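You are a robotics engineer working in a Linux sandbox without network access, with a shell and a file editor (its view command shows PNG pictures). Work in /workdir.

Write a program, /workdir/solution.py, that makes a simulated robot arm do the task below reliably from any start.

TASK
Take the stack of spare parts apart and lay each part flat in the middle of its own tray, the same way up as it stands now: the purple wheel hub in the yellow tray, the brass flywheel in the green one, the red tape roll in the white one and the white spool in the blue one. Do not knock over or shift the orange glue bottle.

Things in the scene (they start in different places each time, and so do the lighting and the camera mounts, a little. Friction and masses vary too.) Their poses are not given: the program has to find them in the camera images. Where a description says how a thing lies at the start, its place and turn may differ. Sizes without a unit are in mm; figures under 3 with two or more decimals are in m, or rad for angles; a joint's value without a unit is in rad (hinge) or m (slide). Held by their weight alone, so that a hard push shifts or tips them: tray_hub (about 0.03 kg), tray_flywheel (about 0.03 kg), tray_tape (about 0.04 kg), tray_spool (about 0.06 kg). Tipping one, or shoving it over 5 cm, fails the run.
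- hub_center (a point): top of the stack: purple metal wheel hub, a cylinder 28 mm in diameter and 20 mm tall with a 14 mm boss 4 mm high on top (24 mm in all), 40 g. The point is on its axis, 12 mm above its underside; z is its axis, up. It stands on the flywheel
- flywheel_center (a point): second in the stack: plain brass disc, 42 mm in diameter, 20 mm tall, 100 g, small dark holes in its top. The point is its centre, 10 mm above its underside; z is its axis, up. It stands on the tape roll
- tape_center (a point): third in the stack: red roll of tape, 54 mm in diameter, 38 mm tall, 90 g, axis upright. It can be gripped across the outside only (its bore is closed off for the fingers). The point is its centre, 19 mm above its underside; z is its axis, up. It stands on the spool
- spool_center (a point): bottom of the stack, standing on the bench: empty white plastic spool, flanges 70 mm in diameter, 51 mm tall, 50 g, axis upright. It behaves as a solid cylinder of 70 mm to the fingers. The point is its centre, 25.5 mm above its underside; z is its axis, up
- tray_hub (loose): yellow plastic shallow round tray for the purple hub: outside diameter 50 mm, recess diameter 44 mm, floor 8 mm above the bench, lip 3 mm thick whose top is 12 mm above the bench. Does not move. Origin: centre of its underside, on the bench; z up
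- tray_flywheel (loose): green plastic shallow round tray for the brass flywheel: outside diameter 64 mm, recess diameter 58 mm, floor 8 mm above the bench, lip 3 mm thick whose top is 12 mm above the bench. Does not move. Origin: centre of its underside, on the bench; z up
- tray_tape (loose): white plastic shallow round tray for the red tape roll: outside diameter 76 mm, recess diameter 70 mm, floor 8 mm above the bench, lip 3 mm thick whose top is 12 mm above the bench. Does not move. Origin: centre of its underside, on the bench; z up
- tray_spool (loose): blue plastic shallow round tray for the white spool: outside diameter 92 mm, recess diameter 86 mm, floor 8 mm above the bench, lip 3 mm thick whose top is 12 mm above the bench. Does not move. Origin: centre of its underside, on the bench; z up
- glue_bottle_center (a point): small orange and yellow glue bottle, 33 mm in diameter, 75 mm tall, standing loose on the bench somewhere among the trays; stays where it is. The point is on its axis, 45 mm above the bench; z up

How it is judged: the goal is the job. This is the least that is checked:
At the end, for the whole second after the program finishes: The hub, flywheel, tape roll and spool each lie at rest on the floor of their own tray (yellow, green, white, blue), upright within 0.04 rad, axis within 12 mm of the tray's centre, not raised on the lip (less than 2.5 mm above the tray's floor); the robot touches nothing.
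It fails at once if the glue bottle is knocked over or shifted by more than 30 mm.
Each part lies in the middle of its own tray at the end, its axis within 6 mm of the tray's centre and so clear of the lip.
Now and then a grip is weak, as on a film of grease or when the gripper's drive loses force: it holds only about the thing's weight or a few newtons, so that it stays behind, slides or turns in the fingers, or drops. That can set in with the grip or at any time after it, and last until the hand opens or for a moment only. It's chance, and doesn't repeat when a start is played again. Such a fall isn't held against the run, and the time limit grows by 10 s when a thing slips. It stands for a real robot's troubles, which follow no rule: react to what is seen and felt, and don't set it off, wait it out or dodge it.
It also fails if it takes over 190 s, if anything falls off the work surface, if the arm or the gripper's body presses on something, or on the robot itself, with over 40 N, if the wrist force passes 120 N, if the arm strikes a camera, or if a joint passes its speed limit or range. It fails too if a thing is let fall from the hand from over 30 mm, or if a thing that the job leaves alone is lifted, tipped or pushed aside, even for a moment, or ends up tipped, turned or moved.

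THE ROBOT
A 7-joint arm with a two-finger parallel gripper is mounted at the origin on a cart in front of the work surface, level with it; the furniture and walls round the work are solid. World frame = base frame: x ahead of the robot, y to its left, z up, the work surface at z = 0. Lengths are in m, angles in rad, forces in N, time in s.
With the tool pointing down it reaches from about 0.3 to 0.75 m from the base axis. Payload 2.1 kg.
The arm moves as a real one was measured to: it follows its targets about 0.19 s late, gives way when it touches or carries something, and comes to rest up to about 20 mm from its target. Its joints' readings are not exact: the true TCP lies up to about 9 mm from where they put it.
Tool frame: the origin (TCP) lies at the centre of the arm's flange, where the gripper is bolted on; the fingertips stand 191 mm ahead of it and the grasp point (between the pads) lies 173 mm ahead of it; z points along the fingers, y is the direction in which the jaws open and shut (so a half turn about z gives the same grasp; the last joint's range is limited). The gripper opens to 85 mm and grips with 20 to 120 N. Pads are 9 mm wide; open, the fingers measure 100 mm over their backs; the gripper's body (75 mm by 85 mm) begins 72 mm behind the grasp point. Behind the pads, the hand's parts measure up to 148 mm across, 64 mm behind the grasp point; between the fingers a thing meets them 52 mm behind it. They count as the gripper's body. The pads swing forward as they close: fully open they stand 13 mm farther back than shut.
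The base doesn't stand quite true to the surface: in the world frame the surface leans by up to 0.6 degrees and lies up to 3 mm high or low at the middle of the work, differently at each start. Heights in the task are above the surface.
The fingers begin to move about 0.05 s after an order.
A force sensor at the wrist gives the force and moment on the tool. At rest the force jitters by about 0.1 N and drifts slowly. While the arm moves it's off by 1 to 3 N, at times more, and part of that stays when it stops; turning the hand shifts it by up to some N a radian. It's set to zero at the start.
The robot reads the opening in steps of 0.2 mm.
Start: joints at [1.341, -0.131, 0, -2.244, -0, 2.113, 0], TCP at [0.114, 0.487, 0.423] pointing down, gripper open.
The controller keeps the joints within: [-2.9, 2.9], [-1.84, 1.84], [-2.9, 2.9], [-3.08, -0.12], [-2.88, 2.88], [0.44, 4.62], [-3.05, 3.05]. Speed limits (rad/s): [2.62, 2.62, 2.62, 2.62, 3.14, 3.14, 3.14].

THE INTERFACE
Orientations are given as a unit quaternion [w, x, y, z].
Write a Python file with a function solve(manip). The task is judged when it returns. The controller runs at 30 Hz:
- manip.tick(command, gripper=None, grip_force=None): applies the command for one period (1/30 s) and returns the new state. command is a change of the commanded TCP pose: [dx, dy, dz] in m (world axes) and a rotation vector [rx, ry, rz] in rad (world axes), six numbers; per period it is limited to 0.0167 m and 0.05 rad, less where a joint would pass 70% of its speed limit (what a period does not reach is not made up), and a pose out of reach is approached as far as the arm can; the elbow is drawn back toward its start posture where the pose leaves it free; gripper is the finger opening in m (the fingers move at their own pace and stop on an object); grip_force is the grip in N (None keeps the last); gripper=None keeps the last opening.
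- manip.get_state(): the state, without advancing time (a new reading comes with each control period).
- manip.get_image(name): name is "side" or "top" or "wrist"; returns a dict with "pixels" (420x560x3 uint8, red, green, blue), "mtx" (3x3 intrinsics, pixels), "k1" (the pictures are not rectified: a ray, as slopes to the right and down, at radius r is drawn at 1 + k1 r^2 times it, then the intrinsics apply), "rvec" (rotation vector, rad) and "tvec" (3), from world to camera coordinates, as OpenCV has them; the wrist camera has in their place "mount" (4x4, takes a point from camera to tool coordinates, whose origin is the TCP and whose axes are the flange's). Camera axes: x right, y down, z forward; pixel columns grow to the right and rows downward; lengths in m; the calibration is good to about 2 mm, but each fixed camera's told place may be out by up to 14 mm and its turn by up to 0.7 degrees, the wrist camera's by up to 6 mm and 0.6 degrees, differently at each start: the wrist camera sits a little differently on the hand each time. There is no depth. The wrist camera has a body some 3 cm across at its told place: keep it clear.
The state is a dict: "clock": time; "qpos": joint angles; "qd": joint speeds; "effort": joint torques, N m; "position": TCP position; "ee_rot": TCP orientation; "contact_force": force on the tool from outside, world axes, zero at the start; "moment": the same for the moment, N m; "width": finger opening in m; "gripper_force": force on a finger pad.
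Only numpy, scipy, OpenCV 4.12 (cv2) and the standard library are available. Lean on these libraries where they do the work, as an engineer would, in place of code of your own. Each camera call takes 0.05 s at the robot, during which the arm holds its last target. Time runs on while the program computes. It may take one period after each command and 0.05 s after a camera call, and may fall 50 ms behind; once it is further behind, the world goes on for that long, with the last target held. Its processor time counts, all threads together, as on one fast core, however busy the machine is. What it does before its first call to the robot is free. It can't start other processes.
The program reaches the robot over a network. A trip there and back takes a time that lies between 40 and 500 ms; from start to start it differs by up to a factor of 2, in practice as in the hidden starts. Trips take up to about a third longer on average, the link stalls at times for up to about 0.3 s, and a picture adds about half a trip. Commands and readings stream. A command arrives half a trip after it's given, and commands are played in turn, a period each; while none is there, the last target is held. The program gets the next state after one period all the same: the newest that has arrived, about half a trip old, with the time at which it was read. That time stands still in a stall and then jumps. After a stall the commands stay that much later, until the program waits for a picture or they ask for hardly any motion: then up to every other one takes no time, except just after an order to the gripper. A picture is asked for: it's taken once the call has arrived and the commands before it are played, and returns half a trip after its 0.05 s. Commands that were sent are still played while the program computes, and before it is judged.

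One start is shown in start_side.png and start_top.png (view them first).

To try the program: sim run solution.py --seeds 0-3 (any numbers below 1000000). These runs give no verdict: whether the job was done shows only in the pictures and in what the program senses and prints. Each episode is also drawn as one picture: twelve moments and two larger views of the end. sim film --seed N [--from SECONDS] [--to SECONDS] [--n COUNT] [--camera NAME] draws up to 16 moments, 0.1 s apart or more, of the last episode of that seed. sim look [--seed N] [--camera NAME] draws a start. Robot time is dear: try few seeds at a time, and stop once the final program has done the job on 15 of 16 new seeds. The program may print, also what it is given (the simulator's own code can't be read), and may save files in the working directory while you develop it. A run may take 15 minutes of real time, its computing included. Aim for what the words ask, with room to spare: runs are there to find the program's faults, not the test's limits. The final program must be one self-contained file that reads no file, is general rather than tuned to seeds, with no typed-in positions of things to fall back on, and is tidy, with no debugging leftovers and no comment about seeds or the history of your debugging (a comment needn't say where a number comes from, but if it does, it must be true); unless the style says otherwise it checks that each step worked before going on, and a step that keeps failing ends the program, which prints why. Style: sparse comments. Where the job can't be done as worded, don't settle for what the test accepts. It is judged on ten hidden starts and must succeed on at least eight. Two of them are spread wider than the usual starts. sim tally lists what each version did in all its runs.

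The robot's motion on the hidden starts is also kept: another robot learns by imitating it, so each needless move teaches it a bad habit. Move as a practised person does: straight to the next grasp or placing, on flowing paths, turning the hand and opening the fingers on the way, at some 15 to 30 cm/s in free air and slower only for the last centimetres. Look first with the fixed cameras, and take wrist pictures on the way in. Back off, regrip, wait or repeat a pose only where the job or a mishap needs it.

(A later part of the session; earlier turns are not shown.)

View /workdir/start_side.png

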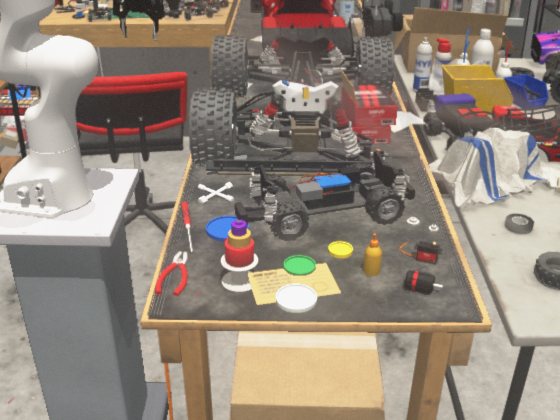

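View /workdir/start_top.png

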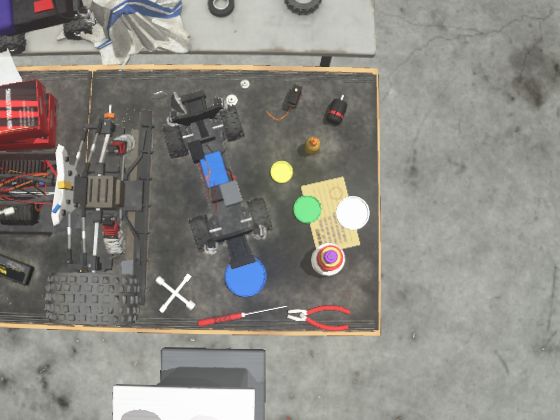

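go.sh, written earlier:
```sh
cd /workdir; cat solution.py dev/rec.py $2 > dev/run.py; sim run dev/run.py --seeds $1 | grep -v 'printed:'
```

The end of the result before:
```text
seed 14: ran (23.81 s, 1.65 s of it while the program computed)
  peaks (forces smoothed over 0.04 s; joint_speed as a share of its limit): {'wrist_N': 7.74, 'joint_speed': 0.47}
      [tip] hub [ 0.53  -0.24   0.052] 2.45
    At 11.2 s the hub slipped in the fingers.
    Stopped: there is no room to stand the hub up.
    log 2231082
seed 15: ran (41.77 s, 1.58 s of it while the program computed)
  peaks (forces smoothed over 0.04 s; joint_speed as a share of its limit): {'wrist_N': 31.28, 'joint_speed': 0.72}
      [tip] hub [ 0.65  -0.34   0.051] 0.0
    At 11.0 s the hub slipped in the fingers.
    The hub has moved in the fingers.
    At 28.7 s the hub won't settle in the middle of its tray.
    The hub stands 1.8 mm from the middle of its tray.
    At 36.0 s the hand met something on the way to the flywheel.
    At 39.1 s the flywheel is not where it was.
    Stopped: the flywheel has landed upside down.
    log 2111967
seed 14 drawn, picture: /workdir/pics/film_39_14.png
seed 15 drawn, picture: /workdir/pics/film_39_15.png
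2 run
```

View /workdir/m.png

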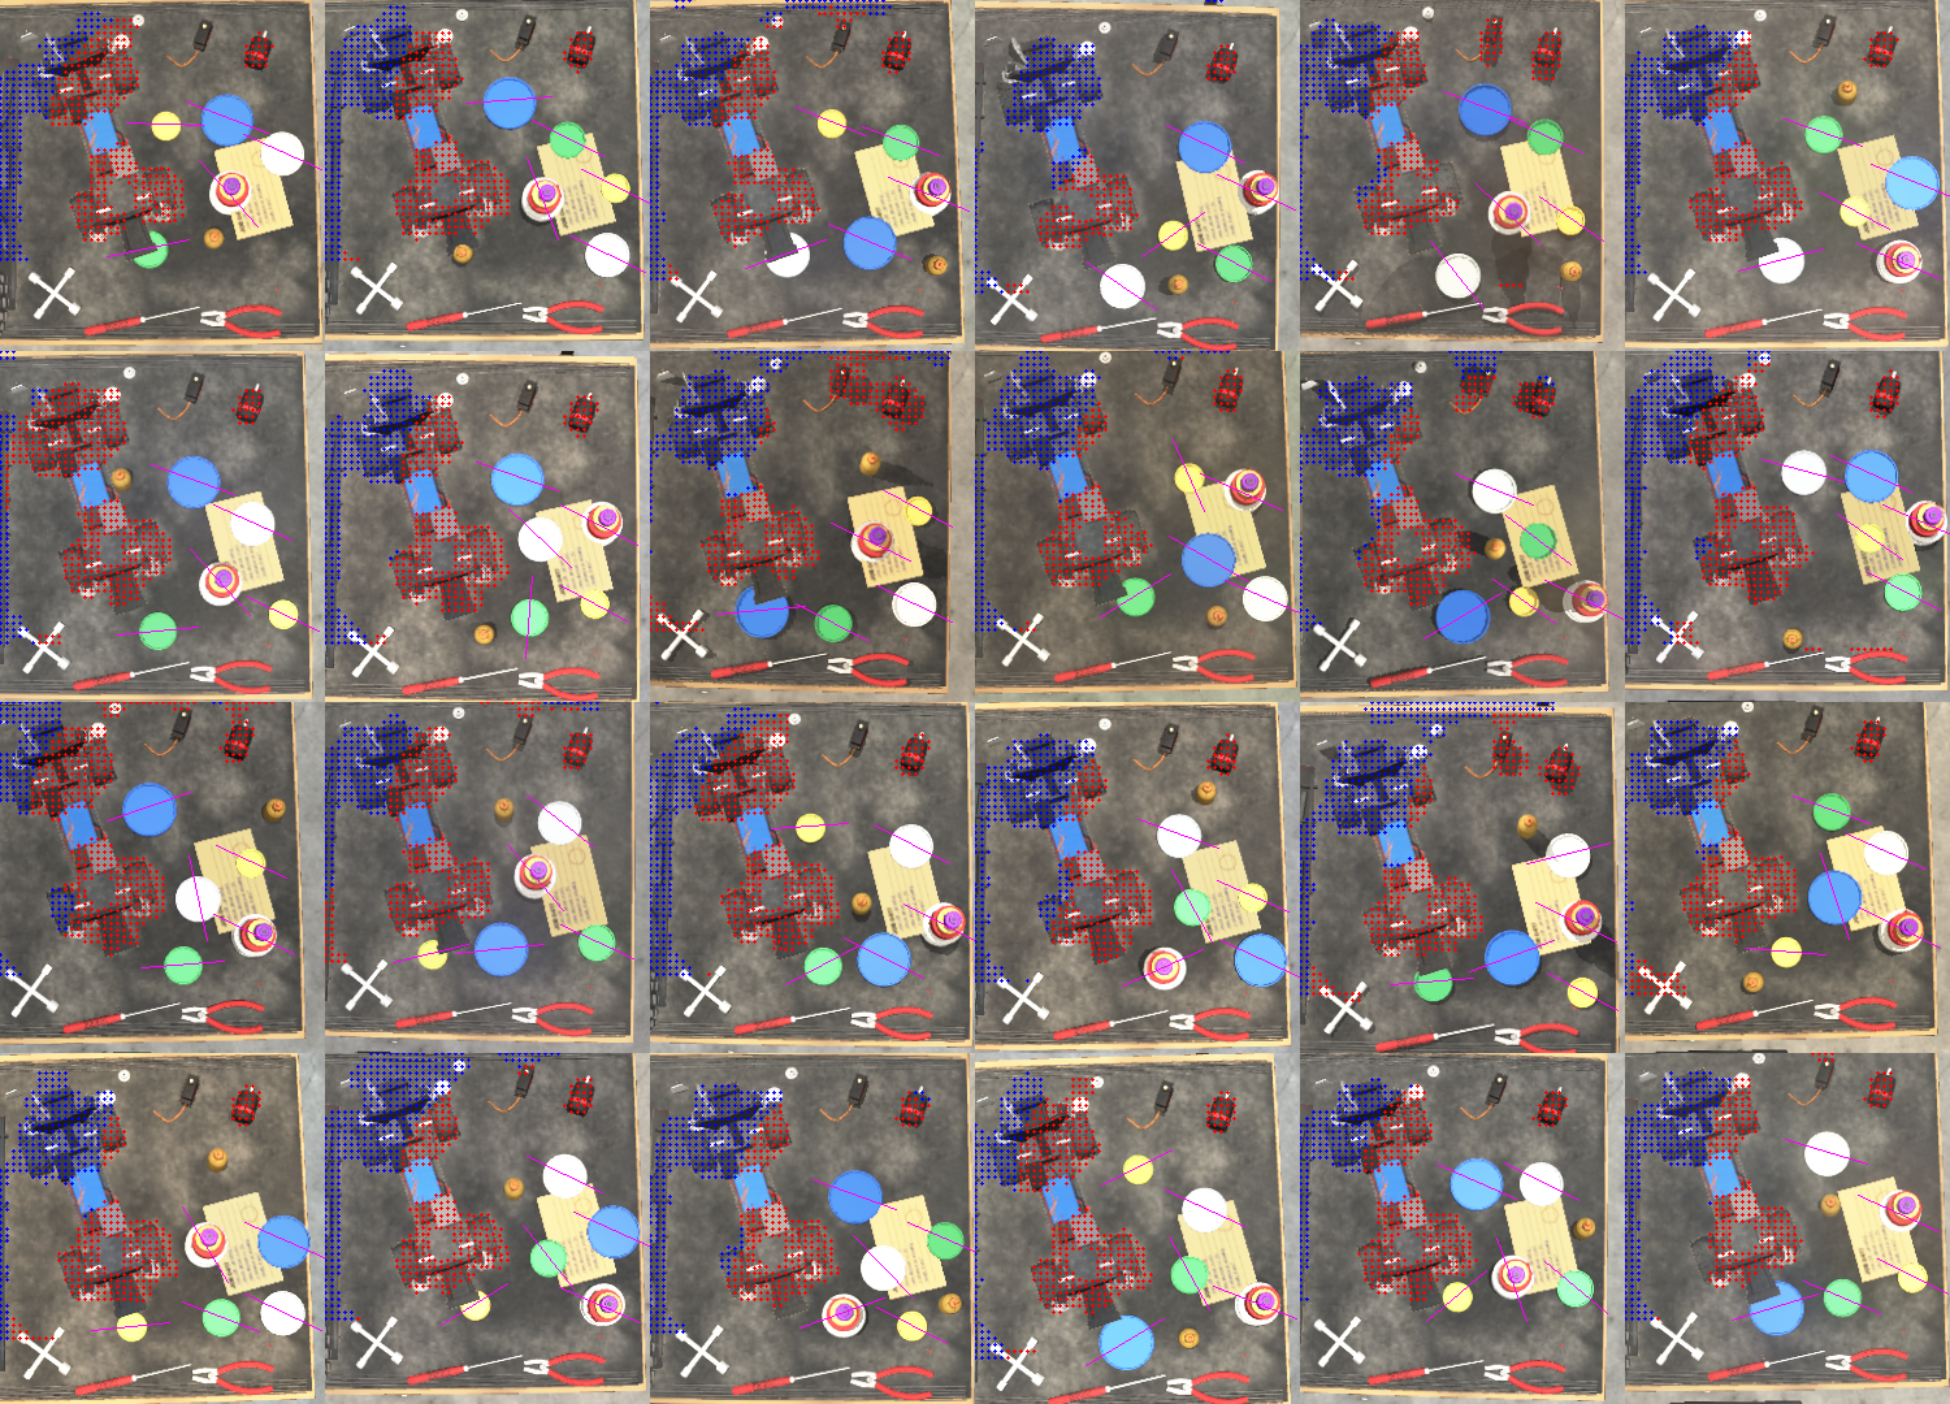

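```bash
cd /workdir && cat -n solution.py | sed -n 1,520p
```

```bash
cd /workdir && cat -n solution.py | sed -n 520,1100p
```

```bash
cd /workdir && sim tally; cat dev/go.sh dev/tip.py dev/show.py; ls pics | tail -30
```

```text
     1	"""Take a stack of four round parts apart and lay each in the middle of its own tray."""
     2	from collections import deque, namedtuple
     3	
     4	import cv2
     5	import numpy as np
     6	from scipy.interpolate import BPoly, CubicHermiteSpline
     7	from scipy.linalg import block_diag
     8	from scipy.spatial.transform import Rotation, Slerp
     9	
    10	cv2.setNumThreads(1)
    11	
    12	Shape = namedtuple("Shape", "colour radius height")
    13	SHAPES = {
    14	    "hub": Shape("purple", 0.0138, 0.020),  # its facets make it look a little slim
    15	    "flywheel": Shape("brass", 0.021, 0.020),
    16	    "tape": Shape("red", 0.027, 0.038),
    17	    "spool": Shape("white", 0.035, 0.051),
    18	    "hub tray": Shape("yellow", 0.025, 0.012),
    19	    "flywheel tray": Shape("green", 0.032, 0.012),
    20	    "tape tray": Shape("white", 0.038, 0.012),
    21	    "spool tray": Shape("blue", 0.046, 0.012),
    22	    "bottle": Shape("orange", 0.0165, 0.050),
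    23	}
    24	NAMES = list(SHAPES)
    25	PARTS, TRAYS = NAMES[:4], NAMES[4:8]
    26	TOPS = {name: shape.height for name, shape in SHAPES.items()} | {"hub": 0.024, "bottle": 0.075}
    27	TRAY_OF = dict(zip(PARTS, TRAYS))
    28	TRAY_FLOOR = 0.008
    29	CLUTTER_HEIGHT, FAR_CLUTTER_HEIGHT = 0.09, 0.25
    30	LYING = 0.9
    31	CRAMPED = 1.0
    32	MARKED = ("hub", "flywheel")
    33	LOOK_ALIKES = {"flywheel": ("bottle", "hub tray"), "spool": ("tape tray",)}
    34	
    35	# Height of the fingertips above a part's underside when it is gripped.
    36	GRIP_HEIGHT = {"hub": 0.011, "flywheel": 0.012, "tape": 0.016, "spool": 0.024}
    37	WEIGHTS = {"hub": 0.4, "flywheel": 1.0, "tape": 0.9, "spool": 0.5}
    38	GRIP_FORCE = 30.0
    39	FULL_OPENING = 0.085
    40	POINT = np.array([0.0, 0.0, 0.191])
    41	
    42	# Hue, its tolerance (degrees) and the least saturation.
    43	HUES = {
    44	    "purple": (282, 25, 0.30),
    45	    "brass": (42, 11, 0.42),
    46	    "red": (0, 14, 0.40),
    47	    "yellow": (54, 14, 0.52),
    48	    "green": (135, 30, 0.20),
    49	    "blue": (213, 17, 0.33),
    50	    "orange": (33, 12, 0.56),
    51	    "paper": (47, 14, 0.26),
    52	}
    53	
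    54	# Modified Denavit-Hartenberg rows: a, d, alpha.
    55	LINKS = [(0, 0.333, 0), (0, 0, -np.pi / 2), (0, 0.316, np.pi / 2), (0.0825, 0, np.pi / 2),
    56	         (-0.0825, 0.384, -np.pi / 2), (0, 0, np.pi / 2), (0.088, 0.107, np.pi / 2)]
    57	
    58	JOINT_RANGE = np.array([[-2.9, -1.84, -2.9, -3.08, -2.88, 0.44, -3.05], [2.9, 1.84, 2.9, -0.12, 2.88, 4.62, 3.05]])
    59	
    60	# The arm's servo and friction, fitted to recorded motion.
    61	JOINT_STIFFNESS = np.array([35.6, 26.6, 50.0, 26.0, 36.4, 23.0, 9.8])
    62	JOINT_DAMPING = np.array([6.4, 6.6, 5.6, 6.6, 3.1, 2.6, 1.3])
    63	TOOL_STIFFNESS = np.repeat([397.0, 15.1], 3)
    64	TOOL_DAMPING = np.repeat([40.0, 2.2], 3)
    65	FRICTION = np.array([0.85, 1.18, 0.87, 0.91, 0.90, 0.63, 0.54])
    66	SAG = np.array([-0.33, -0.92, 0.42, 0.61, -0.14, -0.16, 0.0])
    67	ELBOW_PULL = np.array([0, 0, 0.024, 0, 0.031, 0, 0])
    68	SERVO_LAG, DEAD_TIME = 0.18, 0.09
    69	
    70	UP = np.array([0.0, 0.0, 1.0])
    71	DT = 1 / 30
    72	CRUISE, PASSING, ACCELERATION, TURN_RATE = 0.28, 0.08, 0.7, 1.2
    73	HOVER, RUN_IN = 0.018, 0.028
    74	WELL_CENTRED, CENTRED = 0.0038, 0.0052
    75	TRIES = 5
    76	
    77	
    78	class Failure(Exception):
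    79	    """The job can't go on."""
    80	
    81	
    82	class Mishap(Exception):
    83	    """A step went wrong and is worth another try."""
    84	
    85	
    86	class Slip(Mishap):
    87	    def __init__(self, part, point):
    88	        super().__init__(f"the {part} slipped in the fingers")
    89	        self.point = point
    90	
    91	
    92	def ramp(x, middle, width):
    93	    return np.clip((x - middle) / width + 0.5, 0.0, 1.0)
    94	
    95	
    96	def unit(v):
    97	    return v / (np.linalg.norm(v, axis=-1, keepdims=True) + 1e-12)
    98	
    99	
   100	def flat(v):
   101	    return np.linalg.norm(v[..., :2], axis=-1)
   102	
   103	
   104	def smoothstep(u):
   105	    u = np.clip(u, 0.0, 1.0)
   106	    return u * u * (3 - 2 * u)
   107	
   108	
   109	def bezier(*controls):
   110	    return BPoly(np.array(controls)[:, None], [0, 1])(np.linspace(0, 1, 60))
   111	
   112	
   113	def lean(axis):
   114	    return np.arccos(np.clip(axis[2], -1, 1))
   115	
   116	
   117	def about_z(angle):
   118	    return Rotation.from_rotvec(np.multiply.outer(angle, UP))
   119	
   120	
   121	def pointing_down(yaw):
   122	    return about_z(yaw) * Rotation.from_rotvec([np.pi, 0, 0])
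   123	
   124	
   125	def yaw_of(rot):
   126	    jaws = rot.apply([0, 1, 0])
   127	    return np.arctan2(jaws[..., 0], -jaws[..., 1])
   128	
   129	
   130	def turning(first, last, share):
   131	    """Rotations from first to last that never wind the wrist round the back."""
   132	    yaws = np.array([yaw_of(first), yaw_of(last)])
   133	    tilts = about_z(-yaws) * Rotation.concatenate([first, last])
   134	    return about_z(np.interp(share, [0, 1], yaws)) * Slerp([0, 1], tilts)(np.clip(share, 0, 1))
   135	
   136	
   137	def swing(a, b):
   138	    """The least rotation that takes direction a to direction b."""
   139	    return Rotation.align_vectors([b], [a])[0]
   140	
   141	
   142	# Shapes
   143	
   144	def tip_reach(width):
   145	    """Distance from flange to fingertips, which swing forward as they close."""
   146	    return 0.1338 + np.sqrt(0.0575 ** 2 - (width / 2 - 0.0057) ** 2)
   147	
   148	
   149	def pads(width):
   150	    return [np.array([[x, side * (width / 2 + y), tip_reach(width) - z]
   151	                      for x in (-0.0045, 0.0045) for y in (0, 0.0014) for z in (0, 0.045)])
   152	            for side in (-1, 1)]
   153	
   154	
   155	def ring(centre, axis, radius):
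   156	    u = unit(np.cross(axis, np.eye(3)[np.argmin(np.abs(axis))]))
   157	    angles = np.linspace(0, 2 * np.pi, 48, endpoint=False)[:, None]
   158	    return centre + radius * (np.cos(angles) * u + np.sin(angles) * np.cross(axis, u))
   159	
   160	
   161	def bodies(name, base, axis=UP):
   162	    """Convex pieces of a thing, as point sets."""
   163	    _, radius, height = SHAPES[name]
   164	    spans = {"hub": [(radius, 0, height), (0.007, height, TOPS["hub"])],
   165	             "spool": [(radius, 0, 0.003), (radius, height - 0.003, height)]}.get(name, [(radius, 0, height)])
   166	    return [np.vstack([ring(base + z * axis, axis, r) for z in ends]) for r, *ends in spans]
   167	
   168	
   169	def stack_height(name):
   170	    return sum(SHAPES[below].height for below in PARTS[PARTS.index(name) + 1:]) if name in PARTS else 0.0
   171	
   172	
   173	def extent(part, axis):
   174	    """Height of a part's middle above its lowest point."""
   175	    return SHAPES[part].radius * flat(axis) + SHAPES[part].height / 2 * abs(axis[2])
   176	
   177	
   178	def opening_for(part):
   179	    return min(FULL_OPENING, 2 * SHAPES[part].radius + 0.022)
   180	
   181	
   182	def grip_depth(part):
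   183	    """How far a gripped part's underside lies beyond the steered point."""
   184	    return tip_reach(2 * SHAPES[part].radius) + GRIP_HEIGHT[part] - POINT[2]
   185	
   186	
   187	def hand_pieces(width):
   188	    """Short cylinders round the hand: underside centre from the steered point in tool axes, and radius."""
   189	    back = POINT[2] - tip_reach(width)
   190	    finger = [(width / 2 + 0.004, back, 0.006), (width / 2 + 0.008, back + 0.02, 0.010),
   191	              (width / 2 + 0.014, back + 0.042, 0.017), (width / 4 + 0.033, 0.068, 0.021)]
   192	    body = [(0, 0, -0.10, 0.045), (0, 0, -0.19, 0.06), (0, 0, -0.28, 0.09), (-0.082, 0, -0.16, 0.04)]
   193	    return np.array([(0, side * y, -up, r) for y, up, r in finger for side in (-1, 1)] + body)
   194	
   195	
   196	# Pictures
   197	
   198	def likeness(rgb, colour):
   199	    """How well each pixel matches a colour, from 0 to 1."""
   200	    hue, sat, val = cv2.split(cv2.cvtColor(rgb, cv2.COLOR_RGB2HSV))
   201	    if colour == "black":
   202	        return 1 - ramp(val, 0.25, 0.36)
   203	    if colour == "white":
   204	        return (1 - ramp(sat, 0.22, 0.12)) * ramp(val, 0.5, 0.6)
   205	    if colour == "yellow":  # bright light bleaches it and shifts its hue
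   206	        sat = sat + 0.02 * (hue - 50).clip(0, 10)
   207	    middle, tolerance, least = HUES[colour]
   208	    off = np.abs(hue - middle)
   209	    off = np.minimum(off, 360 - off)
   210	    return (1 - ramp(off, tolerance, 6)) * ramp(sat, least, 0.16) * ramp(val, 0.12, 0.08)
   211	
   212	
   213	Fit = namedtuple("Fit", "shift turn cov support")
   214	
   215	
   216	class View:
   217	    """A picture and the pose of its camera."""
   218	
   219	    def __init__(self, image, rot, pos):
   220	        self.rot, self.pos = rot, pos
   221	        self.rgb = image["pixels"].astype(np.float32) / 255
   222	        self.size = np.array(self.rgb.shape[1::-1])
   223	        self.rvec, self.tvec = rot.inv().as_rotvec(), -rot.inv().apply(pos)
   224	        self.lens = image["mtx"], np.array([image["k1"], 0, 0, 0])
   225	
   226	    @classmethod
   227	    def fixed(cls, image):
   228	        rot = Rotation.from_rotvec(image["rvec"]).inv()
   229	        return cls(image, rot, -rot.apply(image["tvec"]))
   230	
   231	    def project(self, points):
   232	        return cv2.projectPoints(points, self.rvec, self.tvec, *self.lens)[0][:, 0]
   233	
   234	    def onto_plane(self, pixels, z):
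   235	        slopes = cv2.undistortPoints(np.array(pixels, float).reshape(-1, 1, 2), *self.lens)[:, 0]
   236	        rays = self.rot.apply(np.c_[slopes, np.ones(len(slopes))])
   237	        return self.pos + rays * (z - self.pos[2]) / rays[:, 2:]
   238	
   239	    def pixel_size(self, point):
   240	        return self.rot.inv().apply(point - self.pos)[2] / self.lens[0][0, 0]
   241	
   242	    def shows(self, point):
   243	        x, y, z = self.rot.inv().apply(point - self.pos)
   244	        return bool(z > 0.05 and (np.abs([x, y]) / self.pixel_size(point) < self.size / 2).all())
   245	
   246	    def outline(self, body, count=90):
   247	        """Points spread along the silhouette of a convex body, and their outward normals in the picture."""
   248	        pixels = self.project(body)
   249	        hull = cv2.convexHull(pixels.astype(np.float32), returnPoints=False)[:, 0]
   250	        hull = np.r_[hull, hull[0]]
   251	        steps = np.diff(pixels[hull], axis=0)
   252	        along = np.r_[0, np.cumsum(np.linalg.norm(steps, axis=1))]
   253	        marks = (np.arange(count) + 0.5) / count * along[-1]
   254	        points = np.stack([np.interp(marks, along, c) for c in body[hull].T], 1)
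   255	        return points, unit(steps[np.searchsorted(along, marks) - 1])[:, ::-1] * [1, -1]
   256	
   257	    def mask(self, pieces):
   258	        mask = np.zeros(self.rgb.shape[:2], np.uint8)
   259	        for body in pieces:
   260	            hull = cv2.convexHull(np.rint(self.project(body) * 8).clip(-4e4, 4e4).astype(np.int32))
   261	            cv2.fillConvexPoly(mask, hull, 1, shift=3)
   262	        return mask
   263	
   264	    def match(self, pieces, colour, reach):
   265	        """Score of a silhouette at each shift of up to reach pixels."""
   266	        mask = self.mask(pieces)
   267	        x, y, w, h = cv2.boundingRect(mask)
   268	        if w * h == 0:
   269	            return np.zeros((2 * reach + 1,) * 2, np.float32)
   270	
   271	        def crop(picture, border):
   272	            shift = np.float32([[1, 0, border - x], [0, 1, border - y]])
   273	            return cv2.warpAffine(picture, shift, (w + 2 * border, h + 2 * border), flags=cv2.INTER_NEAREST)
   274	
   275	        mask = crop(mask, 5)
   276	        disc = cv2.getStructuringElement(cv2.MORPH_ELLIPSE, (9, 9))
   277	        inner, outer = mask - cv2.erode(mask, disc), cv2.dilate(mask, disc) - mask
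   278	        template = (inner / inner.sum() - outer / outer.sum()).astype(np.float32)
   279	        return cv2.matchTemplate(likeness(crop(self.rgb, 5 + reach), colour), template, cv2.TM_CCORR)
   280	
   281	    def edges(self, pixels, normals, colour, span):
   282	        """Distance along each normal to where the colour ends, and whether that edge is clear."""
   283	        steps = np.arange(-span - 2, span + 2.1, 0.5)
   284	        where = (pixels[:, None] + normals[:, None] * steps[:, None]).astype(np.float32)
   285	        rgb = cv2.remap(self.rgb, where, None, cv2.INTER_LINEAR)
   286	        like = likeness(rgb, colour)
   287	        contrast = np.linalg.norm(rgb[:, 3:-5] - rgb[:, 5:-3], axis=2)
   288	        drop = np.maximum(like[:, :-8], like[:, 1:-7]) - np.maximum(like[:, 7:-1], like[:, 8:])
   289	        score = np.minimum(drop, 0.5) * np.sqrt(contrast) * (1 - 0.3 * (steps[4:-4] / span) ** 2)
   290	        best, rows = score.argmax(1), np.arange(len(pixels))
   291	        profile = rgb[rows[:, None], best[:, None] + np.arange(1, 8)]
   292	        profile -= profile[:, -1:]
   293	        share = (profile * profile[:, :1]).sum(2) / ((profile[:, :1] ** 2).sum(2) + 1e-6)
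   294	        offset = steps[best + 1] + np.trapezoid(share.clip(0, 1), dx=0.5)
   295	        inside = ((pixels > span + 2) & (pixels < self.size - span - 3)).all(1)
   296	        return offset, (score[rows, best] > 0.04) & inside
   297	
   298	    def fit(self, pieces, colour, reach=0, sigma=0.01, sigma_turn=1e-5, sigma_edge=0.4, occluders=(), pivot=None):
   299	        """Rigid move about the pivot that lays the silhouettes of the pieces on the edges of a colour."""
   300	        pivot = np.vstack(pieces).mean(0) if pivot is None else pivot
   301	        hidden = cv2.dilate(self.mask(occluders), np.ones((5, 5), np.uint8))
   302	        prior = np.diag(np.r_[np.broadcast_to(sigma, 3), np.broadcast_to(sigma_turn, 3), sigma_edge] ** -2.0)
   303	        sizes = np.array([np.ptp(body, axis=0).max() for body in pieces])
   304	        counts = (90 * sizes / sizes.max()).astype(int)
   305	        move = np.zeros(7)  # shift, turn, and an outward bias of all edges
   306	        if reach:
   307	            _, peak, _, found = cv2.minMaxLoc(self.match(pieces, colour, reach))
   308	            if peak > 0.05:
   309	                move[:3] = self.rot.apply(np.r_[np.array(found) - reach, 0]) * self.pixel_size(pivot)
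   310	        for span, scale in ((5, 2.5), (3, 1.5), (2, 1.0)):
   311	            turn = Rotation.from_rotvec(move[3:6])
   312	            moved = [turn.apply(body - pivot) + pivot + move[:3] for body in pieces]
   313	            points, normals = map(np.vstack, zip(*map(self.outline, moved, counts)))
   314	            pixels, slopes = cv2.projectPoints(points, self.rvec, self.tvec, *self.lens)
   315	            pixels = pixels[:, 0] + normals * move[6]
   316	            offset, clear = self.edges(pixels, normals, colour, span)
   317	            cols, rows = np.rint(pixels + 2.5 * normals).clip(0, self.size - 1).astype(int).T
   318	            outer = self.mask(moved)[rows, cols] == 0
   319	            clear &= outer & (hidden[rows, cols] == 0)
   320	            push = self.rot.apply(np.einsum("ij,ijk->ik", normals, slopes[:, 3:6].reshape(-1, 2, 3)))
   321	            jac = np.c_[push, np.cross(points - pivot - move[:3], push), np.ones(len(push))]
   322	            step = np.zeros(7)
   323	            for _ in range(6):
   324	                weight = 0.5 * clear / (1 + ((offset - jac @ step) / scale) ** 2) ** 2
   325	                info = jac.T @ (jac * weight[:, None]) + prior
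   326	                step = np.linalg.solve(info, jac.T @ (weight * offset) - prior @ move)
   327	            move += step
   328	        good = clear & (np.abs(offset - jac @ step) < 0.9)
   329	        return Fit(move[:3], Rotation.from_rotvec(move[3:6]), np.linalg.inv(info)[:3, :3],
   330	                   good.sum() / max(outer.sum(), counts.max()))
   331	
   332	    def candidates(self, name, z, axis=UP, count=4):
   333	        """The likeliest places in front of the arm for the middle of a thing, given its height z."""
   334	        centre, reach = self.size / 2, int(self.size.max() / 2)
   335	        base = self.onto_plane(centre, z)[0] - axis * SHAPES[name].height / 2
   336	        score = self.match(bodies(name, base, axis), SHAPES[name].colour, reach)
   337	        rows, cols = np.nonzero((score > 0.12) & (score == cv2.dilate(score, np.ones((15, 15), np.uint8))))
   338	        if not len(rows):
   339	            return []
   340	        places = self.onto_plane(np.c_[cols, rows][np.argsort(-score[rows, cols])] - reach + centre, z)
   341	        return places[(places[:, 0] > 0.3) & (flat(places) < 0.88)][:count]
   342	
   343	
   344	def search(top, side, name, taken):
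   345	    """Underside centre of a thing as it stands at the start."""
   346	    colour, _, height = SHAPES[name]
   347	    best, best_score = None, 0.38
   348	    for middle in top.candidates(name, stack_height(name) + height / 2):
   349	        place = middle - UP * height / 2
   350	        if any(flat(place - other) < 0.045 for other in taken):
   351	            continue
   352	        above = top.fit(bodies(name, place), colour, 2, [0.005, 0.005, 0.001])
   353	        beside = side.fit(bodies(name, place + above.shift), colour, 18, [0.02, 0.02, 0.001])
   354	        score = above.support + 0.4 * beside.support
   355	        if score > best_score:
   356	            best, best_score = place + above.shift, score
   357	        if score > 1.0:
   358	            break
   359	    if best is None:
   360	        raise Failure(f"the {name} is not to be seen")
   361	    return best
   362	
   363	
   364	def find_clutter(top, places):
   365	    """Points, with a cautious height, on busy patches of the top view that are neither the job's things nor paper."""
   366	    def grow(mask, size, how=cv2.MORPH_DILATE):
   367	        return cv2.morphologyEx(mask, how, cv2.getStructuringElement(cv2.MORPH_ELLIPSE, (size, size)))
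   368	
   369	    grey = cv2.GaussianBlur(top.rgb.mean(2), (0, 0), 0.7)
   370	    contrast = grow(grey, 3, cv2.MORPH_GRADIENT) / cv2.blur(grey, (5, 5)).clip(0.05)
   371	    known = top.mask([body for name, place in places.items() for body in bodies(name, place)])
   372	    known |= grow((likeness(top.rgb, "paper") * ramp(grey, 0.55, 0.1) > 0.5).astype(np.uint8), 5, cv2.MORPH_OPEN)
   373	    region = 1 - grow(known, 11)
   374	    for least, area in ((0.125, 300), (0.09, 40)):  # strong edges, then faint ones beside them
   375	        busy = region * (contrast > least)
   376	        _, labels, stats, _ = cv2.connectedComponentsWithStats(busy)
   377	        busy &= stats[labels, cv2.CC_STAT_AREA] > area
   378	        busy = grow(grow(busy, 17, cv2.MORPH_CLOSE), 17, cv2.MORPH_OPEN)
   379	        region &= grow(busy, 35)
   380	    points = top.onto_plane(np.argwhere(busy[::5, ::5])[:, ::-1] * 5, CLUTTER_HEIGHT / 2)
   381	    distance = np.min([flat(points - place) for place in places.values()], axis=0)
   382	    points[:, 2] = np.where(distance < 0.2, CLUTTER_HEIGHT, FAR_CLUTTER_HEIGHT)
   383	    return points[(distance < 0.35) & (points[:, 0] > min(place[0] for place in places.values()) - 0.02)]
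   384	
   385	
   386	class Scene:
   387	    """Kalman filter over the underside centres of all things, in the frame of the arm's readings."""
   388	
   389	    def __init__(self, top, side):
   390	        places = {}
   391	        for name in ["hub", *TRAYS, "bottle"]:
   392	            places[name] = search(top, side, name, list(places.values()))
   393	        for part in PARTS:
   394	            places[part] = np.r_[places["hub"][:2], stack_height(part)]
   395	        self.mean = np.array([places[name] for name in NAMES])
   396	        self.first_mean = self.mean.copy()
   397	        self.clutter = find_clutter(top, places)
   398	        self.axes = {name: UP for name in NAMES}
   399	        spread = self.mean[:, :2] - self.mean[:, :2].mean(0)
   400	        stacked = np.isin(NAMES, PARTS)
   401	        own = np.eye(len(NAMES))
   402	        across = 0.014 ** 2 + 0.004 ** 2 * (np.outer(stacked, stacked) + own)
   403	        height = 0.005 ** 2 + 0.008 ** 2 * spread @ spread.T + 0.0005 ** 2 * own
   404	        self.cov = np.kron(across, np.diag([1, 1, 0])) + np.kron(height, np.diag([0, 0, 1]))
   405	
   406	    def __getitem__(self, name):
   407	        return self.mean[NAMES.index(name)].copy()
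   408	
   409	    @staticmethod
   410	    def rows(*names):
   411	        return np.array([3 * NAMES.index(name) + k for name in names for k in range(3)])
   412	
   413	    def sigma(self, name):
   414	        return np.sqrt(self.cov.diagonal()[self.rows(name)])
   415	
   416	    def bench(self):
   417	        return np.mean([self[tray][2] for tray in TRAYS])
   418	
   419	    def loosen(self, name, sigma):
   420	        rows = self.rows(name)
   421	        self.cov[rows, rows] += np.square(sigma)
   422	
   423	    def put(self, name, place, sigma, anchor, axis=UP):
   424	        """Start a thing afresh at a place known relative to the anchor."""
   425	        rows, shared = self.rows(name), self.rows(anchor)
   426	        self.mean[NAMES.index(name)], self.axes[name] = place, axis
   427	        self.cov[rows] = self.cov[shared]
   428	        self.cov[:, rows] = self.cov[:, shared]
   429	        self.loosen(name, sigma)
   430	
   431	    def floor_under(self, place, part):
   432	        """Height at which the part would stand at a place."""
   433	        heights = [self.bench()]
   434	        for name in [*PARTS, *TRAYS]:
   435	            beyond_rim = flat(place - self[name]) - SHAPES[name].radius
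   436	            if name in TRAYS and beyond_rim < SHAPES[part].radius / 2:
   437	                heights.append(self[name][2] + TRAY_FLOOR)
   438	            elif name != part and beyond_rim < 0:
   439	                heights.append(self[name][2] + TOPS[name])
   440	        return max(heights)
   441	
   442	    def update(self, rows, innovation, noise):
   443	        gain = np.linalg.solve(self.cov[np.ix_(rows, rows)] + noise, self.cov[rows]).T
   444	        self.mean += (gain @ innovation).reshape(-1, 3)
   445	        self.cov -= gain @ self.cov[rows]
   446	
   447	    def observe(self, shot, wanted, held=None, held_pieces=(), depth=True):
   448	        """Refine the wanted things, and any poorly known, from a wrist picture; returns the fits of those seen."""
   449	        names = [name for name in NAMES if name != held
   450	                 and (name in wanted or (name not in PARTS and self.sigma(name).max() > 0.003))]
   451	        self.cov += np.kron(0.0015 ** 2 + 0.0006 ** 2 * np.eye(len(NAMES)), np.diag([1, 1, 0.15]))
   452	        view, fits = shot.view, {}
   453	        pieces = {name: bodies(name, self[name], self.axes[name]) for name in names if view.shows(self[name])}
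   454	        for name in list(pieces):
   455	            top = self[name][2] + SHAPES[name].height
   456	            higher = [body for other in fits if self[other][2] + SHAPES[other].height > top + 0.005
   457	                      for body in pieces[other]]
   458	            reach = int(min(45, 4 + 2.5 * self.sigma(name)[:2].max() / view.pixel_size(self[name])))
   459	            sigma, occluders = [0.012, 0.012, 0.012 if depth else 0.0005], [*held_pieces, *higher]
   460	            fit = view.fit(pieces[name], SHAPES[name].colour, reach, sigma, occluders=occluders)
   461	            least = 0.25 if name in wanted else 0.7
   462	            if fit.support < least and name in wanted and depth:
   463	                least = 0.45
   464	                fit = view.fit(pieces[name], SHAPES[name].colour, 100, [0.05, 0.05, 0.005], occluders=occluders)
   465	                self.loosen(name, [0.03, 0.03, 0] if fit.support > least else 0)
   466	            if not depth:
   467	                ray = 0.1 * (self[name] - view.pos)
   468	                fit = fit._replace(cov=fit.cov + np.outer(ray, ray))
   469	            if fit.support > least:
   470	                fits[name] = fit
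   471	                pieces[name] = [body + fit.shift for body in pieces[name]]
   472	        if fits:
   473	            levers = np.vstack([np.cross(np.eye(3), self[name] - shot.point) for name in fits])
   474	            shared = 0.0007 ** 2 * np.eye(3) + np.outer(shot.blur, shot.blur)
   475	            noise = (block_diag(*[fit.cov + 0.0004 ** 2 * np.eye(3) for fit in fits.values()])
   476	                     + np.kron(np.ones((len(fits),) * 2), shared) + 0.008 ** 2 * levers @ levers.T)
   477	            self.update(self.rows(*fits), np.concatenate([fit.shift for fit in fits.values()]), noise)
   478	        return fits
   479	
   480	    def obstacles(self, skip=None):
   481	        """Upright cylinders to keep clear of: x, y, top, radius, importance."""
   482	        things = [[*self[name][:2], self[name][2] + TOPS[name], SHAPES[name].radius, 4 if name == "bottle" else 2]
   483	                  for name in NAMES if name != skip]
   484	        clutter = self.clutter + np.median((self.mean - self.first_mean)[len(PARTS):], axis=0)
   485	        return np.vstack([things, np.c_[clutter, np.tile([0.008, 1], (len(clutter), 1))]])
   486	
   487	
   488	# Planning
   489	
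   490	def kinematics(q):
   491	    """Flange rotation, position and Jacobian."""
   492	    pose, frames = np.eye(4), []
   493	    for angle, (a, d, alpha) in zip(q, LINKS):
   494	        c, s, ca, sa = np.cos(angle), np.sin(angle), np.cos(alpha), np.sin(alpha)
   495	        pose = pose @ [[c, -s, 0, a], [s * ca, c * ca, -sa, -d * sa], [s * sa, c * sa, ca, d * ca], [0, 0, 0, 1]]
   496	        frames.append(pose)
   497	    axes, origins = np.array(frames)[:, :3, 2], np.array(frames)[:, :3, 3]
   498	    return Rotation.from_matrix(pose[:3, :3]), pose[:3, 3], np.hstack([np.cross(axes, pose[:3, 3] - origins), axes]).T
   499	
   500	
   501	def reachable(point, rot):
   502	    """Whether the arm can take a pose without stretching out, folding up or nearing a joint's limit."""
   503	    azimuth = np.arctan2(point[1], point[0])
   504	    q = np.array([azimuth, 0.4, 0, -2.0, 0, 2.4, azimuth - yaw_of(rot)])
   505	    for _ in range(15):
   506	        rot_now, pos_now, jac = kinematics(q)
   507	        error = np.r_[point - rot.apply(POINT) - pos_now, (rot * rot_now.inv()).as_rotvec()]
   508	        pull = -10 * ELBOW_PULL * q * (np.arange(7) == 2)
   509	        q += np.clip(pull + np.linalg.pinv(jac, 1e-2) @ (error - jac @ pull), -0.4, 0.4)
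   510	    return (np.abs(error).max() < 0.003 and q[3] < -0.8 and flat(point - rot.apply(UP) * 0.3) > 0.3
   511	            and (q > JOINT_RANGE[0] + 0.2).all() and (q < JOINT_RANGE[1] - 0.2).all())
   512	
   513	
   514	def gaps(points, rots, pieces, obstacles):
   515	    """Level gaps by pose, hand piece and obstacle; and the pieces' undersides above the steered point."""
   516	    matrices = rots.as_matrix()
   517	    offsets = pieces[:, :3] @ matrices.transpose(0, 2, 1)
   518	    x, y = (points[..., None, :2] + offsets[..., :2]).transpose(2, 0, 1)[..., None].astype(np.float32)
   519	    ox, oy, _, radius, _ = obstacles.T.astype(np.float32)
   520	    level = np.sqrt((x - ox) ** 2 + (y - oy) ** 2) - radius - pieces[:, 3:].astype(np.float32)
```

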